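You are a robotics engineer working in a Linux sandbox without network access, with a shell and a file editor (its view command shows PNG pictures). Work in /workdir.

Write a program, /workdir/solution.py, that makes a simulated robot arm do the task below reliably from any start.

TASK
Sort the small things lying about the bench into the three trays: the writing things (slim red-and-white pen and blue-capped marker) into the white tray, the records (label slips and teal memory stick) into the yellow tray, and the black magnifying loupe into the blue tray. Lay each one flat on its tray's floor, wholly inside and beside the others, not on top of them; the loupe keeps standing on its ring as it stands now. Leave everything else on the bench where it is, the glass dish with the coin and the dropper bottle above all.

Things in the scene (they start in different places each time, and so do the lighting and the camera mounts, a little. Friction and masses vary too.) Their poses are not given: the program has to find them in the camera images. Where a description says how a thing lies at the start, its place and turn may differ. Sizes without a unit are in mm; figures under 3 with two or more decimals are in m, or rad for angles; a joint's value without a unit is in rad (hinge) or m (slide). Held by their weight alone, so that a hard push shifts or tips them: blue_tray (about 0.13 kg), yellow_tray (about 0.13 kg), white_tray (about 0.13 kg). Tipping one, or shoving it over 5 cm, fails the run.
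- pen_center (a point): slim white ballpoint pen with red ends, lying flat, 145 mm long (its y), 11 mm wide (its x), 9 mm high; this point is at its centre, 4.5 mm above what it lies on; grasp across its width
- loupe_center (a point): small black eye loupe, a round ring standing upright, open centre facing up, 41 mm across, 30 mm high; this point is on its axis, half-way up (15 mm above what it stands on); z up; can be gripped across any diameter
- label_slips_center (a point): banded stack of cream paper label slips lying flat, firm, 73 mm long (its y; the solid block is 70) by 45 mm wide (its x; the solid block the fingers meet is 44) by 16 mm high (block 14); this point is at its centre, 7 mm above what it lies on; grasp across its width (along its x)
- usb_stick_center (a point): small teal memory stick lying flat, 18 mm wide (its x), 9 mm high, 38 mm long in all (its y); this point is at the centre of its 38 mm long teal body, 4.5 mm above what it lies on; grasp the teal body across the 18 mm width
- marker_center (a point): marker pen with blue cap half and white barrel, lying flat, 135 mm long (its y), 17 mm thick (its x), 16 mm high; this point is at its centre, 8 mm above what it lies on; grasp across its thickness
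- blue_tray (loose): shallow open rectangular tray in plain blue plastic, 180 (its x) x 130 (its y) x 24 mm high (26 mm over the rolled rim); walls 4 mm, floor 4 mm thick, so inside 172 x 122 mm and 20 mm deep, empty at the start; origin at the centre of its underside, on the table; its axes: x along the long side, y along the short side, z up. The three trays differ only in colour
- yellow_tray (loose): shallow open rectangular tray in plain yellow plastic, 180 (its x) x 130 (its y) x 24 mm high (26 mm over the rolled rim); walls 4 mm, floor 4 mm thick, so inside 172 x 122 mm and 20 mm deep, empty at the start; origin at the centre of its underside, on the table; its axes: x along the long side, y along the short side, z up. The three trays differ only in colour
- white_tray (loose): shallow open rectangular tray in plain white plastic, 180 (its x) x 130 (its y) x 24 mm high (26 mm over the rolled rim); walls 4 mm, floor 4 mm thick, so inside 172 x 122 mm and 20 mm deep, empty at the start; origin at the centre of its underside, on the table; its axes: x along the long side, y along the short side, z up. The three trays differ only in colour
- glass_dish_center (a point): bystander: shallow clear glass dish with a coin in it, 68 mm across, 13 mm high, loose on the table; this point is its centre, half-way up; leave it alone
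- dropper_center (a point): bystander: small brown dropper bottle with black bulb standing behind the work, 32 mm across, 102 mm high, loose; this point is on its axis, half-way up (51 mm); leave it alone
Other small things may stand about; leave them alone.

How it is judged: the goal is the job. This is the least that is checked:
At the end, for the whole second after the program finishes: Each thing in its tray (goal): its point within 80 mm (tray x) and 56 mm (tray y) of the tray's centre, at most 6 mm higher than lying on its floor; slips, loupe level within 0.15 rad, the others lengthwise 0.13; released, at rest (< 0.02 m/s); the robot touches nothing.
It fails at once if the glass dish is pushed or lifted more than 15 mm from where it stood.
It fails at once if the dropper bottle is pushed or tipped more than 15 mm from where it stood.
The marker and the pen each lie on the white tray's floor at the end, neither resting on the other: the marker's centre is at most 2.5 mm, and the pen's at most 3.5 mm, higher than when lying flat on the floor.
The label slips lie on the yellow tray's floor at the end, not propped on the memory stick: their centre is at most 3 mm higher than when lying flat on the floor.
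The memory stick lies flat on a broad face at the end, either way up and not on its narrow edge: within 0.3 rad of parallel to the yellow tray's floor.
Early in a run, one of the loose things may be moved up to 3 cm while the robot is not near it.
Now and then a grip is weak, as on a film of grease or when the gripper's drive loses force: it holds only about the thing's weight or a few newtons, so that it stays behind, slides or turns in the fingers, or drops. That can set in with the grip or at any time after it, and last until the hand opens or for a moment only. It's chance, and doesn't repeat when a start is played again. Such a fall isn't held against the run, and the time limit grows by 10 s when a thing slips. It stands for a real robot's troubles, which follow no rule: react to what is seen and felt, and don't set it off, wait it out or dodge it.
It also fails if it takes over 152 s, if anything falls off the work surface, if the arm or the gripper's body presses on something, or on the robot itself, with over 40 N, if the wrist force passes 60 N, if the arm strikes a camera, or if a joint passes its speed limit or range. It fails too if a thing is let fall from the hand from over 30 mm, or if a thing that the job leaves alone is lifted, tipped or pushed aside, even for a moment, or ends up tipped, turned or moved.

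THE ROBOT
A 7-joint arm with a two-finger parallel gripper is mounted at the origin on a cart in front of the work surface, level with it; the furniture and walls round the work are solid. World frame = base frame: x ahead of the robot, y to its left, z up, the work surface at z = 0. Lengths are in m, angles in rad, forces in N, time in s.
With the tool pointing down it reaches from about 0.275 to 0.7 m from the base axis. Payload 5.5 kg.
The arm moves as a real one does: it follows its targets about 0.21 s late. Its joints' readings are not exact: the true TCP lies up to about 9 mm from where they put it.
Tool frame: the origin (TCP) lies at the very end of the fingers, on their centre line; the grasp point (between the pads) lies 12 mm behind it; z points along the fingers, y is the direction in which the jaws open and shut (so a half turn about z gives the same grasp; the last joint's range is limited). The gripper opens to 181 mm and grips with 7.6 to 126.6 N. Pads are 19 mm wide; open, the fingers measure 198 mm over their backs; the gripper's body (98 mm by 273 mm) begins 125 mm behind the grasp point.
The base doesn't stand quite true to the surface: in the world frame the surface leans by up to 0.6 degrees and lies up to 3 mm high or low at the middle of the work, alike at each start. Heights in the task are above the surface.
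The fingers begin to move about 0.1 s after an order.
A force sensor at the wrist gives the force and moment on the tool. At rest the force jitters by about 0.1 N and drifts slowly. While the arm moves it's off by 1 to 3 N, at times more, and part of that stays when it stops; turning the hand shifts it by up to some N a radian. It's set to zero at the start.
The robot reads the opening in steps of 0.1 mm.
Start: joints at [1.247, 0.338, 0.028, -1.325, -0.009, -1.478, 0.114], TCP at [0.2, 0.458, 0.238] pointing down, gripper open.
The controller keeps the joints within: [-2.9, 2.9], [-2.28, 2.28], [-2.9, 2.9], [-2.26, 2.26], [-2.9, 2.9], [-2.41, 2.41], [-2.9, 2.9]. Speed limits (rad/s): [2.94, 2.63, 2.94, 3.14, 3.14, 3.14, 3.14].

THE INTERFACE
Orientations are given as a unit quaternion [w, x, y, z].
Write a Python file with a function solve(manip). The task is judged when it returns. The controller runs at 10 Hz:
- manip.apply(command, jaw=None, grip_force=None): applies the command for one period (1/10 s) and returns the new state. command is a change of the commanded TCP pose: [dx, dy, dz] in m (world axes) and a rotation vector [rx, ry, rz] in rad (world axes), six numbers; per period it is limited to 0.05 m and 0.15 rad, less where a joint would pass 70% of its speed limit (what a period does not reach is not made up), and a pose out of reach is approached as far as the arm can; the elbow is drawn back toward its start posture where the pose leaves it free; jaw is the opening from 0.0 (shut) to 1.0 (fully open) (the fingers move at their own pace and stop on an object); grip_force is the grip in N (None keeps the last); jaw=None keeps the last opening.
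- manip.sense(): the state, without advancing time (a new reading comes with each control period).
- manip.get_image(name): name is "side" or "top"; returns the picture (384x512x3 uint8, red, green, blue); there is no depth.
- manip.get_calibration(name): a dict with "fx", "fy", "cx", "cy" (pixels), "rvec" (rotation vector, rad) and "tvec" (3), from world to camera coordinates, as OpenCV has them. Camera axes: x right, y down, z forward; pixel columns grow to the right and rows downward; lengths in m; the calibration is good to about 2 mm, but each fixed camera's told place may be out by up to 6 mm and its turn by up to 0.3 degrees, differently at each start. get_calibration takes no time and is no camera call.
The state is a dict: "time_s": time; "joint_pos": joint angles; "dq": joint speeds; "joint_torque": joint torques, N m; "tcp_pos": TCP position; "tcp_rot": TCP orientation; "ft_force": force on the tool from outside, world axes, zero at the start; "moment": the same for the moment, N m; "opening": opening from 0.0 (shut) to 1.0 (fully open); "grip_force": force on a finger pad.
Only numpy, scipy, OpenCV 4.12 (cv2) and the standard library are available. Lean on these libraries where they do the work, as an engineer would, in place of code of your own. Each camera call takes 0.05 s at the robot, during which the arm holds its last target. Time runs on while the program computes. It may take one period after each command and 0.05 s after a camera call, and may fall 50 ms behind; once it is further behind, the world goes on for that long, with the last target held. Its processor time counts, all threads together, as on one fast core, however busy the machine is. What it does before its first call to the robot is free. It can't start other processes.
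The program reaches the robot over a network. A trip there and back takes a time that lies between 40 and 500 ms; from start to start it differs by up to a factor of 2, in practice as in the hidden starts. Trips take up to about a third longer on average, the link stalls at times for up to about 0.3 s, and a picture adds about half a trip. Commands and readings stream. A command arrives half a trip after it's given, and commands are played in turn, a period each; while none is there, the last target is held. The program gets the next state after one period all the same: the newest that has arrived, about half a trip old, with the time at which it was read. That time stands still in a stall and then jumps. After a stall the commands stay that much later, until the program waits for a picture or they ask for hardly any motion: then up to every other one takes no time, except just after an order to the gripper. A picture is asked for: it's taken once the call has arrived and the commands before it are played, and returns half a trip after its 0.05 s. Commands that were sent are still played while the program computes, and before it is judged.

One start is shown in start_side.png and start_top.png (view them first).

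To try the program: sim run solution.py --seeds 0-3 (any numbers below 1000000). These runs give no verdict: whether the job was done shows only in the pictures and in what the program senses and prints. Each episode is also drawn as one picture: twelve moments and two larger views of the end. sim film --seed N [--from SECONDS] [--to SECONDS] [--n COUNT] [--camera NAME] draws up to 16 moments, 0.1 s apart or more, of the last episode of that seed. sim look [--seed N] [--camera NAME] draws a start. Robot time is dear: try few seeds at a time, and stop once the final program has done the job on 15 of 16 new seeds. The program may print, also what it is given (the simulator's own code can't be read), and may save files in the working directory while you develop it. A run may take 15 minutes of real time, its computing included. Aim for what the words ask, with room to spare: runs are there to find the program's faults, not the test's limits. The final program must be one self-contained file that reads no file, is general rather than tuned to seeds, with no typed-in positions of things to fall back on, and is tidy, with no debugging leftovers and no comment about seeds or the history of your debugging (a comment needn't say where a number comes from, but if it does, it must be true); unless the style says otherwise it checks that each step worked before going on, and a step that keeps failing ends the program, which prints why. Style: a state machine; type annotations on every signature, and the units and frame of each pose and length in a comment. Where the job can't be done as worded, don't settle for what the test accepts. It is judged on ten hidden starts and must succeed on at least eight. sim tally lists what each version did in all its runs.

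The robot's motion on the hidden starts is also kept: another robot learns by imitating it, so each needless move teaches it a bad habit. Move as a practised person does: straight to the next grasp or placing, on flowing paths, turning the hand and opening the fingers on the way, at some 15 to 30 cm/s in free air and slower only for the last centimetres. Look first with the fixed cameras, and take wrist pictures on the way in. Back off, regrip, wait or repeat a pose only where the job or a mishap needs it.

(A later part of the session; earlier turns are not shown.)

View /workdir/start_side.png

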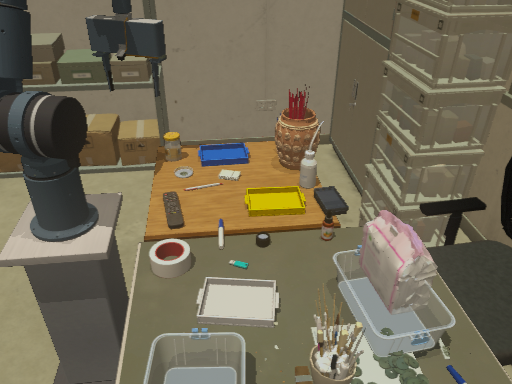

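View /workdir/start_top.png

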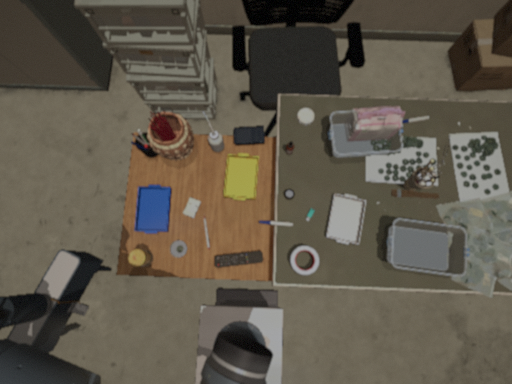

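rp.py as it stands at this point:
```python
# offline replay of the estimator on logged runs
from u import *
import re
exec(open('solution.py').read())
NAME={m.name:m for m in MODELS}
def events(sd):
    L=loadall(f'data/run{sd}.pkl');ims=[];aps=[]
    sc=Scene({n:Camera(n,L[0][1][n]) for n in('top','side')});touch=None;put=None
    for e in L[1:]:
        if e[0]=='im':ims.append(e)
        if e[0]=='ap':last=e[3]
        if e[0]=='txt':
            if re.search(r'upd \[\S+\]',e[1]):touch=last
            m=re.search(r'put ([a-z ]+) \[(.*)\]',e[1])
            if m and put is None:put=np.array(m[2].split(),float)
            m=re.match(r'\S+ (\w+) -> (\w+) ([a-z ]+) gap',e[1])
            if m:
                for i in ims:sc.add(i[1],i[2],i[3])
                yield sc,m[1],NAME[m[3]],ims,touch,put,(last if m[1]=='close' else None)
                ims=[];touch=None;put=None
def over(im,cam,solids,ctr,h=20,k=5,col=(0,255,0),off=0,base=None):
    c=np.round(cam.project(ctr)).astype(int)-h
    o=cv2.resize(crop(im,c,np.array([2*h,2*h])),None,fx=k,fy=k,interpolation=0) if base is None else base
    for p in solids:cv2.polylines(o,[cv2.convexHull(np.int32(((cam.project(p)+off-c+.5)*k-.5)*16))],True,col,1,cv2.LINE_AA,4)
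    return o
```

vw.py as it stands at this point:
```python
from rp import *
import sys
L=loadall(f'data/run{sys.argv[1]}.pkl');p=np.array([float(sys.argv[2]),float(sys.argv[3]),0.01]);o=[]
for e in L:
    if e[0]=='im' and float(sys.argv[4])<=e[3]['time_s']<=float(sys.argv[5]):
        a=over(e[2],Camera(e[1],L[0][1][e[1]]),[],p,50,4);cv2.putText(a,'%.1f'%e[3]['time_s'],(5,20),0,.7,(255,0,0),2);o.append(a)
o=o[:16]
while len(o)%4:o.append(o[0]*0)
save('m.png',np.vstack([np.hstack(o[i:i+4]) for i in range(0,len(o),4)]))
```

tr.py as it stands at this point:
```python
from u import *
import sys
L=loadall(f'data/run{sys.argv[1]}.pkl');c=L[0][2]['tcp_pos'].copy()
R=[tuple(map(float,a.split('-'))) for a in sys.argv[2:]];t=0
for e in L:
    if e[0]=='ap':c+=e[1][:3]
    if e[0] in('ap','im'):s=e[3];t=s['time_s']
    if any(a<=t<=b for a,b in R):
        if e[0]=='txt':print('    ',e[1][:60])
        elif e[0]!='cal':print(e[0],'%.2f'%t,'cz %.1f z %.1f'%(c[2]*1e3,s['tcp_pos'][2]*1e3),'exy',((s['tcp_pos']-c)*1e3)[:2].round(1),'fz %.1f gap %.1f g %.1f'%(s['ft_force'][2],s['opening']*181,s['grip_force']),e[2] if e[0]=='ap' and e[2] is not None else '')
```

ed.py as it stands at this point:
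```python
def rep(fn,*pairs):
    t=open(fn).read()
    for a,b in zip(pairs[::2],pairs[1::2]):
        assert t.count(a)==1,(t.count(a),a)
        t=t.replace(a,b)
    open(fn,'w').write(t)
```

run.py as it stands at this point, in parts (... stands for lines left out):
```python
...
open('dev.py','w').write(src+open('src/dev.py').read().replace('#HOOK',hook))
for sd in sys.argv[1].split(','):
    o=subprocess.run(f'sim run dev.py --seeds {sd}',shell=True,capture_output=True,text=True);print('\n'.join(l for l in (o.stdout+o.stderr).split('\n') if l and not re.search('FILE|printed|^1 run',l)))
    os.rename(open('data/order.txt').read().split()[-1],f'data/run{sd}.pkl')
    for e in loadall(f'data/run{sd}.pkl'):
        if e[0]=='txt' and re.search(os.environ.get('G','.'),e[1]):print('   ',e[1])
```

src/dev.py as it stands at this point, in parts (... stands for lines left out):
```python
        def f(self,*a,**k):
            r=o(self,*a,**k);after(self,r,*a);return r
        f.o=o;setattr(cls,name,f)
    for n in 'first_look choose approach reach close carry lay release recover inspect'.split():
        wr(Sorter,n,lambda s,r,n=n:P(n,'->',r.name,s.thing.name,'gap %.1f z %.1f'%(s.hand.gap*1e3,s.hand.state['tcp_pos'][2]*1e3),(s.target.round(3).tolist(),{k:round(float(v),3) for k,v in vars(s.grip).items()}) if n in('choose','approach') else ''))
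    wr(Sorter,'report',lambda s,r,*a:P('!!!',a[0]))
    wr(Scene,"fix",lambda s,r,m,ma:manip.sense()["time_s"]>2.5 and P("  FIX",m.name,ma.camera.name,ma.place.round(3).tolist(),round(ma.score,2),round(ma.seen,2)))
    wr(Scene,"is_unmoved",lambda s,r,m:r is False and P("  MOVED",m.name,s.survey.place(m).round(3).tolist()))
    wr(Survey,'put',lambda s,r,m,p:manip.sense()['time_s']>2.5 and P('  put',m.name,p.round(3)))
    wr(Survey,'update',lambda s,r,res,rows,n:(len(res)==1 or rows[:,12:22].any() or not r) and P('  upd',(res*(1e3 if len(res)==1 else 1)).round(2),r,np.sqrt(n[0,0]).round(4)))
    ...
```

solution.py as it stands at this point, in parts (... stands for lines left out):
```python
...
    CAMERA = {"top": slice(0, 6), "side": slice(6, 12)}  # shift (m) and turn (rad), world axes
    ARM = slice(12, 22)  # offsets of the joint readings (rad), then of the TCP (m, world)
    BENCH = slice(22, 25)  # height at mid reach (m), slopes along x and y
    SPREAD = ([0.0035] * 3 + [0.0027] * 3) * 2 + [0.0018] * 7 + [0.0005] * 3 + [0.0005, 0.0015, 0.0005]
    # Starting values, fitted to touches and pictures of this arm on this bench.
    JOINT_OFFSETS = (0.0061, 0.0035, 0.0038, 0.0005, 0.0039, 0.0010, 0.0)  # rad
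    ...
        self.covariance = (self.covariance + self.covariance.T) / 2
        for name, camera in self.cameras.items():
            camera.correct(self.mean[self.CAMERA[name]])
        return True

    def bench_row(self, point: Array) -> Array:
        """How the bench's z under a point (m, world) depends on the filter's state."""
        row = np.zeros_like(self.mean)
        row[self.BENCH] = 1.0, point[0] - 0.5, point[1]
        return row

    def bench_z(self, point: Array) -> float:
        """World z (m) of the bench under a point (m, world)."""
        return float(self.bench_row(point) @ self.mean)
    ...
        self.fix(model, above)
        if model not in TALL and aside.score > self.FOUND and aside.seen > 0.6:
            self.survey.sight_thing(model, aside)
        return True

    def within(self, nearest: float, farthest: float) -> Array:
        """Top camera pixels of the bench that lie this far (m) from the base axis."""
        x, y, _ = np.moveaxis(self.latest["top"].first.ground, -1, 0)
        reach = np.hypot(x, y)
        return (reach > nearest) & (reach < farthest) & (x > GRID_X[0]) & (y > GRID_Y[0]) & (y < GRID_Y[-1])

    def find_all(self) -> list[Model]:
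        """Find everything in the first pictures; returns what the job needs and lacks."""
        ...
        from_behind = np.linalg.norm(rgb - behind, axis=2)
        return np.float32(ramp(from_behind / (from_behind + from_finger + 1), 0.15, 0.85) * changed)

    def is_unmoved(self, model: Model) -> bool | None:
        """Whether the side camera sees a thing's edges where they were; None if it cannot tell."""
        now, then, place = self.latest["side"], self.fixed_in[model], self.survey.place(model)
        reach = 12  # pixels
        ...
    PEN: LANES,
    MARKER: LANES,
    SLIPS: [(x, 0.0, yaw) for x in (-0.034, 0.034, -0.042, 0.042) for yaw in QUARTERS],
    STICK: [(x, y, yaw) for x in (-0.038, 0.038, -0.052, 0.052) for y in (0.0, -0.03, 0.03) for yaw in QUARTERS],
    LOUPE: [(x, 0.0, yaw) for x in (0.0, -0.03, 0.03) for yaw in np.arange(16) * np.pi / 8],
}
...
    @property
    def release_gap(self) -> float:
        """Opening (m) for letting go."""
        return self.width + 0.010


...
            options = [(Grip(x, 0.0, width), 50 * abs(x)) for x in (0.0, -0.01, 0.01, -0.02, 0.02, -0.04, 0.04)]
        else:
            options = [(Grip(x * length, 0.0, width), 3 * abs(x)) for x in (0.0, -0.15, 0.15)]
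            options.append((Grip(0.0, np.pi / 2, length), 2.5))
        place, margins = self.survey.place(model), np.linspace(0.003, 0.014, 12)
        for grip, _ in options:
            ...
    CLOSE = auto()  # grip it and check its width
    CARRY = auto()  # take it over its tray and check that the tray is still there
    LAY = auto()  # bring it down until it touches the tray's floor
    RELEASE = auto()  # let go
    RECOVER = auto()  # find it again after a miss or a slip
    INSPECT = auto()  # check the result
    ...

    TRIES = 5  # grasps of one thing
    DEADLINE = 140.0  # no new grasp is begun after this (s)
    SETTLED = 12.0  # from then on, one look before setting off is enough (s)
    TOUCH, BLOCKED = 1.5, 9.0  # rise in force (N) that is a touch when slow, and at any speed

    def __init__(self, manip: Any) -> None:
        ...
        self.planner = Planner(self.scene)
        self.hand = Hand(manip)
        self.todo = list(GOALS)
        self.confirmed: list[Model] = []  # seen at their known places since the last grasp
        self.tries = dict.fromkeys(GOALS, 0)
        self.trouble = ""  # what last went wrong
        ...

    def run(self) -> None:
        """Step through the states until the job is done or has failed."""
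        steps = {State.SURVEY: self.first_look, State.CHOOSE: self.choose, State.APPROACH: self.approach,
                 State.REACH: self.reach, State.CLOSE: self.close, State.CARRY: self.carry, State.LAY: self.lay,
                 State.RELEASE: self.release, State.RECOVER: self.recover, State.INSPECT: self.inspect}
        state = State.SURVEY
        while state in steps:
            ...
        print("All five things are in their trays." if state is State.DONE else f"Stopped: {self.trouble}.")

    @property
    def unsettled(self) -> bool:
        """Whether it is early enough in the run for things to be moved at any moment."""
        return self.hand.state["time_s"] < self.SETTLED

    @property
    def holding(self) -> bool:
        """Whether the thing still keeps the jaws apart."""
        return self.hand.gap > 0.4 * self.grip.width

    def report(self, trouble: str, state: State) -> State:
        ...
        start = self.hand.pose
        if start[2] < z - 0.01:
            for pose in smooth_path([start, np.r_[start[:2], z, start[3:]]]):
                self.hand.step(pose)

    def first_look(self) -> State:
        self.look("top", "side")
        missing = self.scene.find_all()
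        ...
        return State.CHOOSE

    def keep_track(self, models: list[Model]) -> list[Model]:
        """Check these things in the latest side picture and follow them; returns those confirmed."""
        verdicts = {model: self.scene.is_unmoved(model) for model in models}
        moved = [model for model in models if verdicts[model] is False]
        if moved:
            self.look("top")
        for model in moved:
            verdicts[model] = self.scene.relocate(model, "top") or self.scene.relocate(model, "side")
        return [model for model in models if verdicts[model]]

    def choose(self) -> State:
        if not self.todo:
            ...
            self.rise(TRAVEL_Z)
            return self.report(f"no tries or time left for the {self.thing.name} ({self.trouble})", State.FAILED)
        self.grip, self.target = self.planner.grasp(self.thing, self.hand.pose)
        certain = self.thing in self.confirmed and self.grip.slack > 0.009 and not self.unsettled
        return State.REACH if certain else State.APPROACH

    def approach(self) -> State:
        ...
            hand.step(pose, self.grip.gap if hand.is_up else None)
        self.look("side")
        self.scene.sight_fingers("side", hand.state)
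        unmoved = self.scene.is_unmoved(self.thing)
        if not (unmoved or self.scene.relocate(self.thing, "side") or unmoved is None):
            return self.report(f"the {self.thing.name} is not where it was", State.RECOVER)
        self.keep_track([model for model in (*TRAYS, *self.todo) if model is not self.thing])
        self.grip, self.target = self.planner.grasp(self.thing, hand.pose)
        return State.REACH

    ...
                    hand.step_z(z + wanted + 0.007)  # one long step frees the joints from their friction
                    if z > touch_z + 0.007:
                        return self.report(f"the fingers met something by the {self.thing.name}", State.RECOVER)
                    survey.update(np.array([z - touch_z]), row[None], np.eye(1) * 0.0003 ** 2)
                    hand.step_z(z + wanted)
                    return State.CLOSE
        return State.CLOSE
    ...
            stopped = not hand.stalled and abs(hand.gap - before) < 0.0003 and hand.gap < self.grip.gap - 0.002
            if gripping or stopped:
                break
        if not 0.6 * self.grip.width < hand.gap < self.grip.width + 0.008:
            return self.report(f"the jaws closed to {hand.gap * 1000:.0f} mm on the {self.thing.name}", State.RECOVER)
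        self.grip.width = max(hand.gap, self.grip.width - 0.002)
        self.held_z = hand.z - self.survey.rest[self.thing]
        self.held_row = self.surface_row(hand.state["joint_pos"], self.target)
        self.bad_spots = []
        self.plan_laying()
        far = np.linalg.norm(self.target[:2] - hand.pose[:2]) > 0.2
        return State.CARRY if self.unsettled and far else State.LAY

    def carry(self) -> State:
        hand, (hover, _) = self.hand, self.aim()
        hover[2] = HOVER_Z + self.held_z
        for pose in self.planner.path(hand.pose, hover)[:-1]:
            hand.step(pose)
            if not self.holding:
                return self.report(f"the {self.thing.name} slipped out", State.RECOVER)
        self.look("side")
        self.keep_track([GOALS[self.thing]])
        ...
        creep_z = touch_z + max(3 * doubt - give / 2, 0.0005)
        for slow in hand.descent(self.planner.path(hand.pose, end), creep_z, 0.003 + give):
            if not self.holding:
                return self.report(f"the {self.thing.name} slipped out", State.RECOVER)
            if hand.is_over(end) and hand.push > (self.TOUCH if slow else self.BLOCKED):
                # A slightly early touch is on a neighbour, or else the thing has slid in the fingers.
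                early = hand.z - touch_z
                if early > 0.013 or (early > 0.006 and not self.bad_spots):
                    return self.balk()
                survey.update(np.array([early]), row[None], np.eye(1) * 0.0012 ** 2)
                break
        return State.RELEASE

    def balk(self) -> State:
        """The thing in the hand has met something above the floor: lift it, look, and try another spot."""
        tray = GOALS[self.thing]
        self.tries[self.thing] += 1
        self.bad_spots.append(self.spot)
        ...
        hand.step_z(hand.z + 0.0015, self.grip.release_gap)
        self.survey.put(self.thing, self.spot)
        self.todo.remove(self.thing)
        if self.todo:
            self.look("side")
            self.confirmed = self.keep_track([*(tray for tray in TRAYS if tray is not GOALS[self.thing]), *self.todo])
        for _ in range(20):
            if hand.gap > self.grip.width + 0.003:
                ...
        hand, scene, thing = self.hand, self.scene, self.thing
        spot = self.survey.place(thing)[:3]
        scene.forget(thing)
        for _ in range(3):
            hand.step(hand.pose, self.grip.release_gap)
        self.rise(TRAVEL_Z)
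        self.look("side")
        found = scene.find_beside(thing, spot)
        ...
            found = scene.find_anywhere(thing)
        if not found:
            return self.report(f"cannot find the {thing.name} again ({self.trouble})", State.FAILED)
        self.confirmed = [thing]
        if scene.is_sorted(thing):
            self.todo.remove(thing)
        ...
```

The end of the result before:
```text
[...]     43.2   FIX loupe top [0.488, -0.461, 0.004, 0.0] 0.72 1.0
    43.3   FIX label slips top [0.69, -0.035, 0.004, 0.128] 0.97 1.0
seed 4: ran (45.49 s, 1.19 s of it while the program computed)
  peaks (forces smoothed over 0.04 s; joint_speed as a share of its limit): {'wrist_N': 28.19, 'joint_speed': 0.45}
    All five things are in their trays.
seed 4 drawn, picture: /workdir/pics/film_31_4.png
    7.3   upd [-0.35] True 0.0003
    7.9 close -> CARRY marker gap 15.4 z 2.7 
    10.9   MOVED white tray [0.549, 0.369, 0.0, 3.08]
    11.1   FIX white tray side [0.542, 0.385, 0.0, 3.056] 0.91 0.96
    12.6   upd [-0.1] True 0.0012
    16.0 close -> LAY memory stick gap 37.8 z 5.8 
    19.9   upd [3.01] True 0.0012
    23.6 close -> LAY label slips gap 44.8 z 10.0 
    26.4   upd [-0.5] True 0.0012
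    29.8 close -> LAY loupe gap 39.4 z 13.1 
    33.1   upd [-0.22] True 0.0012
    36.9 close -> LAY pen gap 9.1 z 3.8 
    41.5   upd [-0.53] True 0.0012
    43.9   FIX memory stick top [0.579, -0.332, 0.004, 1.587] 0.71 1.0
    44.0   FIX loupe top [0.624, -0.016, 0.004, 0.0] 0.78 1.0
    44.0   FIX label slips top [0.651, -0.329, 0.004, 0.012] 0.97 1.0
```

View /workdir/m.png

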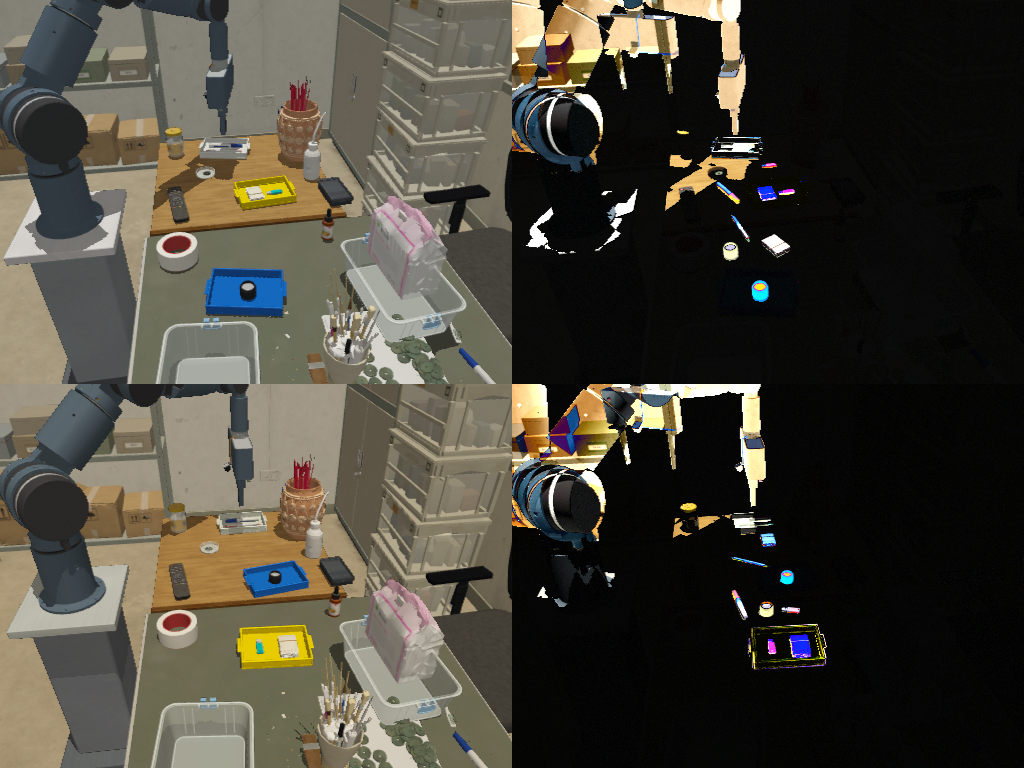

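```bash
cd /workdir; cat > fin.py <<'E'
from rp import *
import sys
rows=[]
for sd in sys.argv[1:]:
    L=loadall(f'data/run{sd}.pkl');I={n:[e for e in L if e[0]=='im' and e[1]==n] for n in('top','side')}
    sc=Scene({n:Camera(n,L[0][1][n]) for n in I})
    for n in I:sc.add(n,*I[n][0][2:])
    sc.find_all();r=[over(I[n][-1][2],sc.survey.cameras[n],[],sc.survey.place(t)[:3],*((27,4) if n=='top' else (54,2) if sc.survey.place(t)[1]<-.2 else (36,3))) for t in TRAYS for n in I]
    r.append(cv2.convertScaleAbs(cv2.absdiff(I['side'][0][2],I['side'][-1][2]),alpha=3)[110:326,130:400]);r=np.hstack(r);cv2.putText(r,sd,(3,20),0,.7,(255,0,0),2);rows.append(r)
save('m.png',np.vstack(rows))
E
python3 vw.py 4 .55 .37 0 12; cp m.png m2.png; python3 fin.py 7 8 11 9 10 4; python3 tr.py 4 19.2-20.6
```

View /workdir/m.png

View /workdir/m2.png

```text
ap 19.32 cz 17.2 z 45.9 exy [2.  2.3] fz 0.6 gap 37.2 g 14.0 
ap 19.42 cz 14.7 z 35.6 exy [2.7 0.7] fz -0.9 gap 37.2 g 14.0 
ap 19.52 cz 13.1 z 26.7 exy [1.3 0.9] fz -0.6 gap 37.2 g 14.0 
ap 19.62 cz 12.0 z 21.5 exy [1.  0.8] fz 0.2 gap 37.2 g 14.0 
ap 19.72 cz 11.3 z 18.2 exy [0.9 0.5] fz -0.3 gap 37.2 g 14.0 
ap 19.82 cz 10.8 z 15.7 exy [0.7 0.3] fz -0.1 gap 37.2 g 14.0 
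ap 19.91 cz 10.3 z 14.0 exy [0.5 0.3] fz 3.2 gap 37.2 g 14.0 
     19.9   upd [3.01] True 0.0012
     19.9 lay -> RELEASE memory stick gap 37.2 z 14.0 
ap 20.01 cz 15.5 z 13.5 exy [0.7 0.2] fz 19.4 gap 37.4 g 14.0 0.26399668337201104
     20.0   put memory stick [ 0.579 -0.329  0.005  1.58 ]
im 20.26 cz 15.5 z 12.4 exy [0.9 0.1] fz 0.2 gap 45.8 g 0.0 
     20.3 release -> CHOOSE memory stick gap 45.8 z 12.4 
     20.3 choose -> APPROACH label slips gap 45.8 z 12.4 ([0.585,
ap 20.36 cz 16.5 z 12.3 exy [1.  0.2] fz 0.3 gap 47.5 g 0.0 
ap 20.46 cz 19.6 z 12.2 exy [-0.5  0.8] fz 0.4 gap 47.8 g 0.0 
ap 20.56 cz 26.2 z 12.4 exy [-1.4  1.1] fz -0.0 gap 47.8 g 0.0
```

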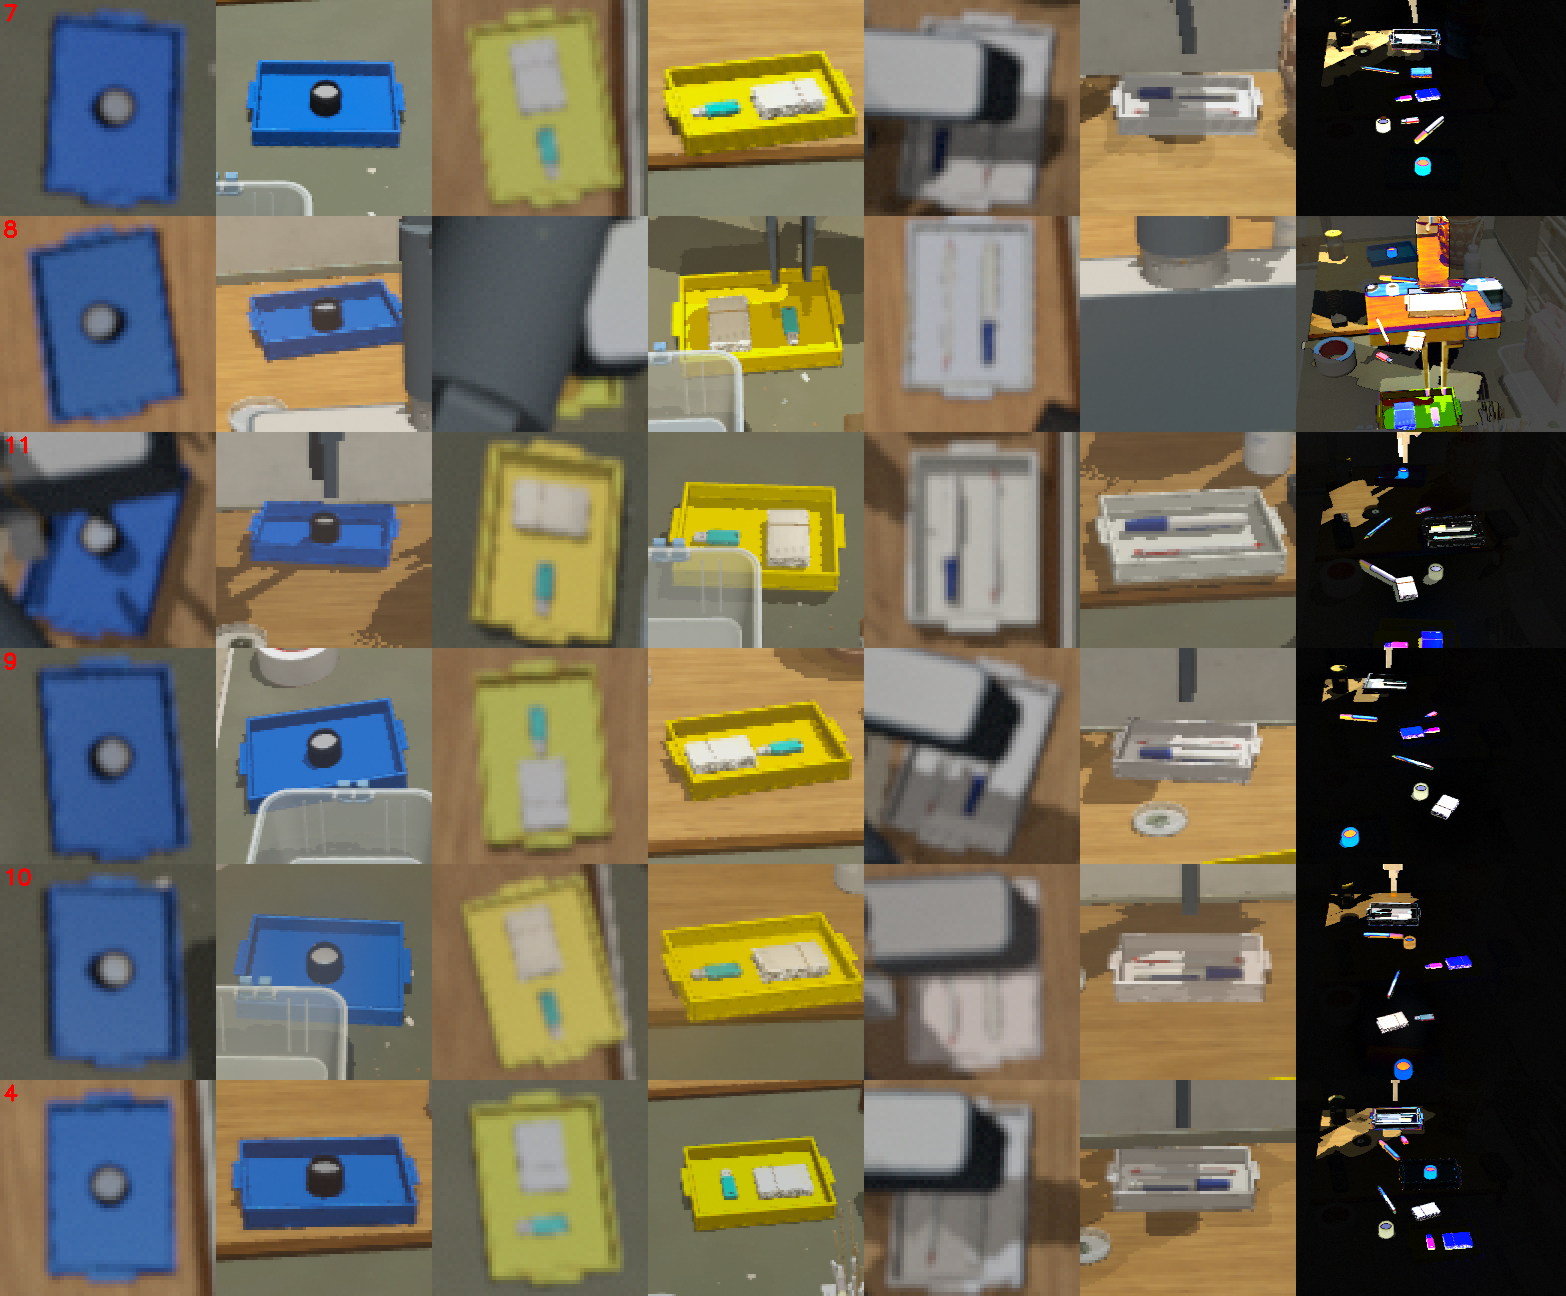

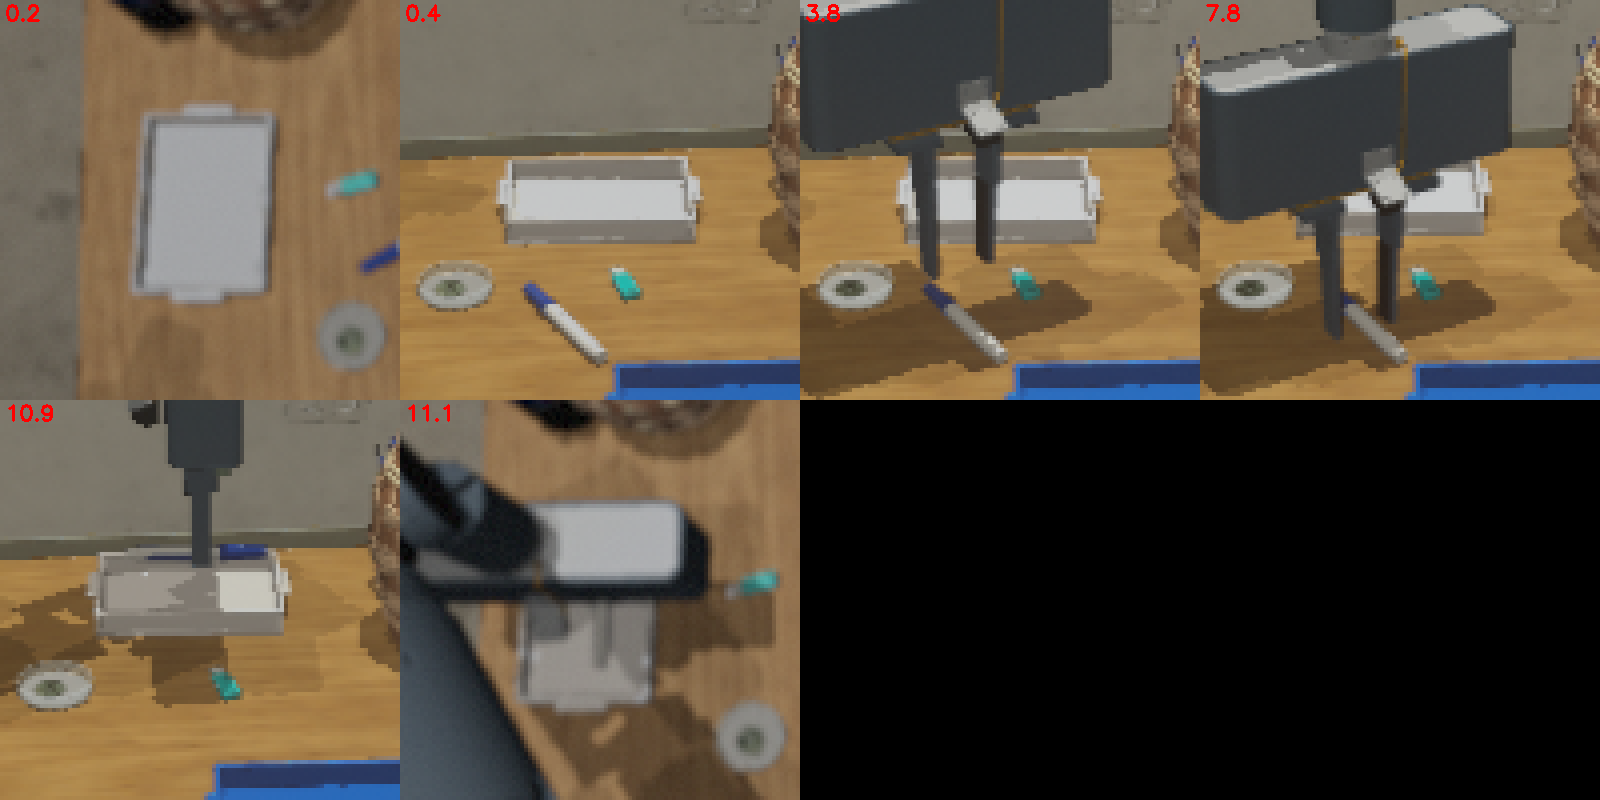

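```bash
cd /workdir; python3 - <<'E'
from ed import rep
rep('solution.py',
'''    def is_unmoved(self, model: Model) -> bool | None:
        """Whether the side camera sees a thing's edges where they were; None if it cannot tell."""''',
'''    def follow(self, model: Model) -> bool | None:
        """Track a thing's edges into the latest side picture: True if found, False if gone, None if unclear."""''',
'''            return True
        return False if in_place < 0.15 or best > max(0.5, in_place + 0.2) else None''','''            return True
        if best < max(0.55, in_place + 0.2):
            return False if in_place < 0.2 else None
        peak = cv2.minMaxLoc(cv2.resize(scores, None, fx=5, fy=5, interpolation=cv2.INTER_CUBIC))[3]
        centre = place[:3] + UP * model.size[2] / 2
        pixel = now.camera.project(centre) + (np.array(peak) - 2) / 5 - reach
        place[:2] = now.camera.lift(pixel, centre[2])[:2]
        self.fix(model, Match(now.camera, place, pixel, score=1.0, seen=1.0))
        return True''',
'''        verdicts = {model: self.scene.is_unmoved(model) for model in models}
        moved = [model for model in models if verdicts[model] is False]
        if moved:
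            self.look("top")
        for model in moved:
            verdicts[model] = self.scene.relocate(model, "top") or self.scene.relocate(model, "side")
        return [model for model in models if verdicts[model]]
''','''        verdicts = {model: self.scene.follow(model) for model in models}
        gone = [model for model in models if verdicts[model] is False]
        if gone:
            self.look("top")
        for model in gone:
            verdicts[model] = self.scene.relocate(model, "top") or self.scene.relocate(model, "side")
        self.confirmed |= {model for model in models if verdicts[model]}
        return [model for model in gone if not verdicts[model]]
''','''Check these things in the latest side picture and follow them; returns those confirmed.''','''Confirm or follow these things in the latest side picture; returns those that have vanished.''',
'''        unmoved = self.scene.is_unmoved(self.thing)
        if not (unmoved or self.scene.relocate(self.thing, "side") or unmoved is None):''','''        if self.thing in self.keep_track([*TRAYS, *self.todo]):''',
'''        self.keep_track([model for model in (*TRAYS, *self.todo) if model is not self.thing])
''','',
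'''        far = np.linalg.norm(self.target[:2] - hand.pose[:2]) > 0.2
        return State.CARRY if self.unsettled and far else State.LAY''','''        return State.LAY if self.is_certain(GOALS[self.thing]) else State.CARRY''',
'''        certain = self.thing in self.confirmed and self.grip.slack > 0.009 and not self.unsettled
        return State.REACH if certain else State.APPROACH''','''        return State.REACH if self.is_certain(self.thing) and self.grip.slack > 0.009 else State.APPROACH''',
'''    @property
    def unsettled(self) -> bool:
        """Whether it is early enough in the run for things to be moved at any moment."""
        return self.hand.state["time_s"] < self.SETTLED
''','''    def is_certain(self, model: Model) -> bool:
        """Whether the hand may go down on a thing or into a tray without another look."""
        return model in self.confirmed and self.hand.state["time_s"] > self.SETTLED
''','from then on, one look before setting off is enough (s)','until then, things may be moved at any moment (s)',
'self.confirmed: list[Model] = []  # seen at their known places since the last grasp','self.confirmed: set[Model] = set()  # found at their known places since the last release',
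'''        if self.todo:
            self.look("side")
            self.confirmed = self.keep_track(''','''        self.confirmed = {GOALS[self.thing]}
        if self.todo:
            self.look("side")
            self.keep_track(''','self.confirmed = [thing]','self.confirmed.add(thing)',
'''    STICK: [(x, y, yaw) for x in (-0.038, 0.038, -0.052, 0.052) for y in (0.0, -0.03, 0.03) for yaw in QUARTERS],''',
'''    STICK: [(x - np.cos(yaw) * STICK.nose / 2, y, yaw)
            for x in (-0.045, 0.045, -0.055, 0.055) for y in (0.0, -0.03, 0.03) for yaw in QUARTERS],''',
'np.pi / 2, length), 2.5))','np.pi / 2, length), 4.5))  # end to end, if the body has no room',
'[0.0018] * 7','[0.0015] * 7','TOUCH, BLOCKED = 1.5,','TOUCH, BLOCKED = 2.0,',
'return self.hand.gap > 0.4 * self.grip.width','return self.hand.gap > self.grip.width - 0.004',
'''            hand.step(pose)
            if not self.holding:
                return self.report(f"the {self.thing.name} slipped out", State.RECOVER)''','''            hand.step(pose)
            if not self.holding:
                return State.HALT''',
'''                return self.report(f"the {self.thing.name} slipped out", State.RECOVER)''','''                return State.HALT''',
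'return self.balk()','return State.BALK',
'''    def balk(self) -> State:
        """The thing in the hand has met something above the floor: lift it, look, and try another spot."""
''','''    def halt(self) -> State:
        hand = self.hand
        z = np.clip(hand.z + 0.005, hand.pose[2], hand.pose[2] + 0.03)  # keep off a thing that has fallen
        for _ in range(3):
            hand.step_z(z)
        if hand.gap < 0.004:
            return self.report(f"the {self.thing.name} slipped out", State.RECOVER)
        closing = hand.gap < self.grip.width - 0.001 or hand.stalled
        self.grip.width = hand.gap
        return State.HALT if closing else self.report(f"the {self.thing.name} shifted in the fingers", State.LAY)

    def balk(self) -> State:
''',
'''    RELEASE = auto()''','''    HALT = auto()  # the jaws are closing further: stop, and feel whether it is still held
    BALK = auto()  # it met something above the tray's floor: lift it and choose another spot
    RELEASE = auto()''',
'''                 State.RELEASE: self.release, State.RECOVER''','''                 State.HALT: self.halt, State.BALK: self.balk, State.RELEASE: self.release,
                 State.RECOVER''',
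'''        for _ in range(3):
            hand.step(hand.pose, self.grip.release_gap)
        self.rise(TRAVEL_Z)''','''        hand.step(hand.pose, self.grip.gap)
        self.rise(TRAVEL_Z)''',
'''        if not 0.6 * self.grip.width < hand.gap < self.grip.width + 0.008:
''','''        if not 0.6 * self.grip.width < hand.gap < self.grip.width + 0.008:
            self.survey.distrust_height()
''','''                    survey.update(np.array([z - touch_z]), row[None], np.eye(1) * 0.0003 ** 2)
''','''                    if abs(z - touch_z) > 3 * doubt:
                        survey.distrust_height()
                    survey.update(np.array([z - touch_z]), row[None], np.eye(1) * 0.0003 ** 2)
''','self.grip.width = max(hand.gap, self.grip.width - 0.002)','self.grip.width = hand.gap','return self.width + 0.010','return self.width + 0.011',
'''    def bench_row(''','''    def distrust_height(self) -> None:
        """Take the bench's height to be uncertain again, so that the fingers feel for it."""
        self.covariance[self.BENCH.start, self.BENCH.start] += 0.0015 ** 2

    def bench_row(''')
E
sed -i 's/close carry lay/close carry halt balk lay/; s/"is_unmoved"/"follow"/; s/  MOVED/  GONE/' src/dev.py
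cat > t5.py <<'E'
from rp import *
import sys
for sd in sys.argv[1:]:
    done=set()
    for sc,st,m,ims,touch,put,_ in events(sd):
        sv=sc.survey
        if st=='first_look':sc.find_all()
        if st=='reach':done.add(m)
        if st=='release':sv.put(m,put)
        ks={'approach':(*TRAYS,*GOALS),'close':[GOALS[m]],'carry':[GOALS[m]],'release':[k for k in (*TRAYS,*GOALS) if k is not GOALS[m]]}.get(st,[])
        for k in ks if ims else []:
            if k in done:continue
            p=sv.place(k);r=sc.follow(k)
            if r is False or abs(sv.place(k)-p).max()>1e-4:print(sd,ims[0][3]['time_s'],st,m.name,'->',k.name,r,(sv.place(k)-p)[:2].round(3))
E
python3 t5.py 0 1 2 3 4 7 8 9 10 11 12
```

```text
2 3.8083 approach marker -> blue tray True [0.008 0.026]
3 14.6167 release marker -> pen True [-0.021  0.002]
4 10.9 carry marker -> white tray False [0. 0.]
4 33.4167 release loupe -> white tray True [-0.007  0.007]
7 13.2917 release pen -> memory stick True [0.023 0.008]
7 15.8333 approach label slips -> white tray True [-0.005 -0.007]
8 4.125 approach loupe -> white tray True [0.017 0.003]
9 3.325 approach marker -> marker True [-0.014  0.02 ]
10 11.025 release marker -> memory stick True [-0.014  0.01 ]
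11 3.975 approach pen -> pen True [ 0.005 -0.022]
12 4.025 approach marker -> loupe True [0.02  0.007]
```

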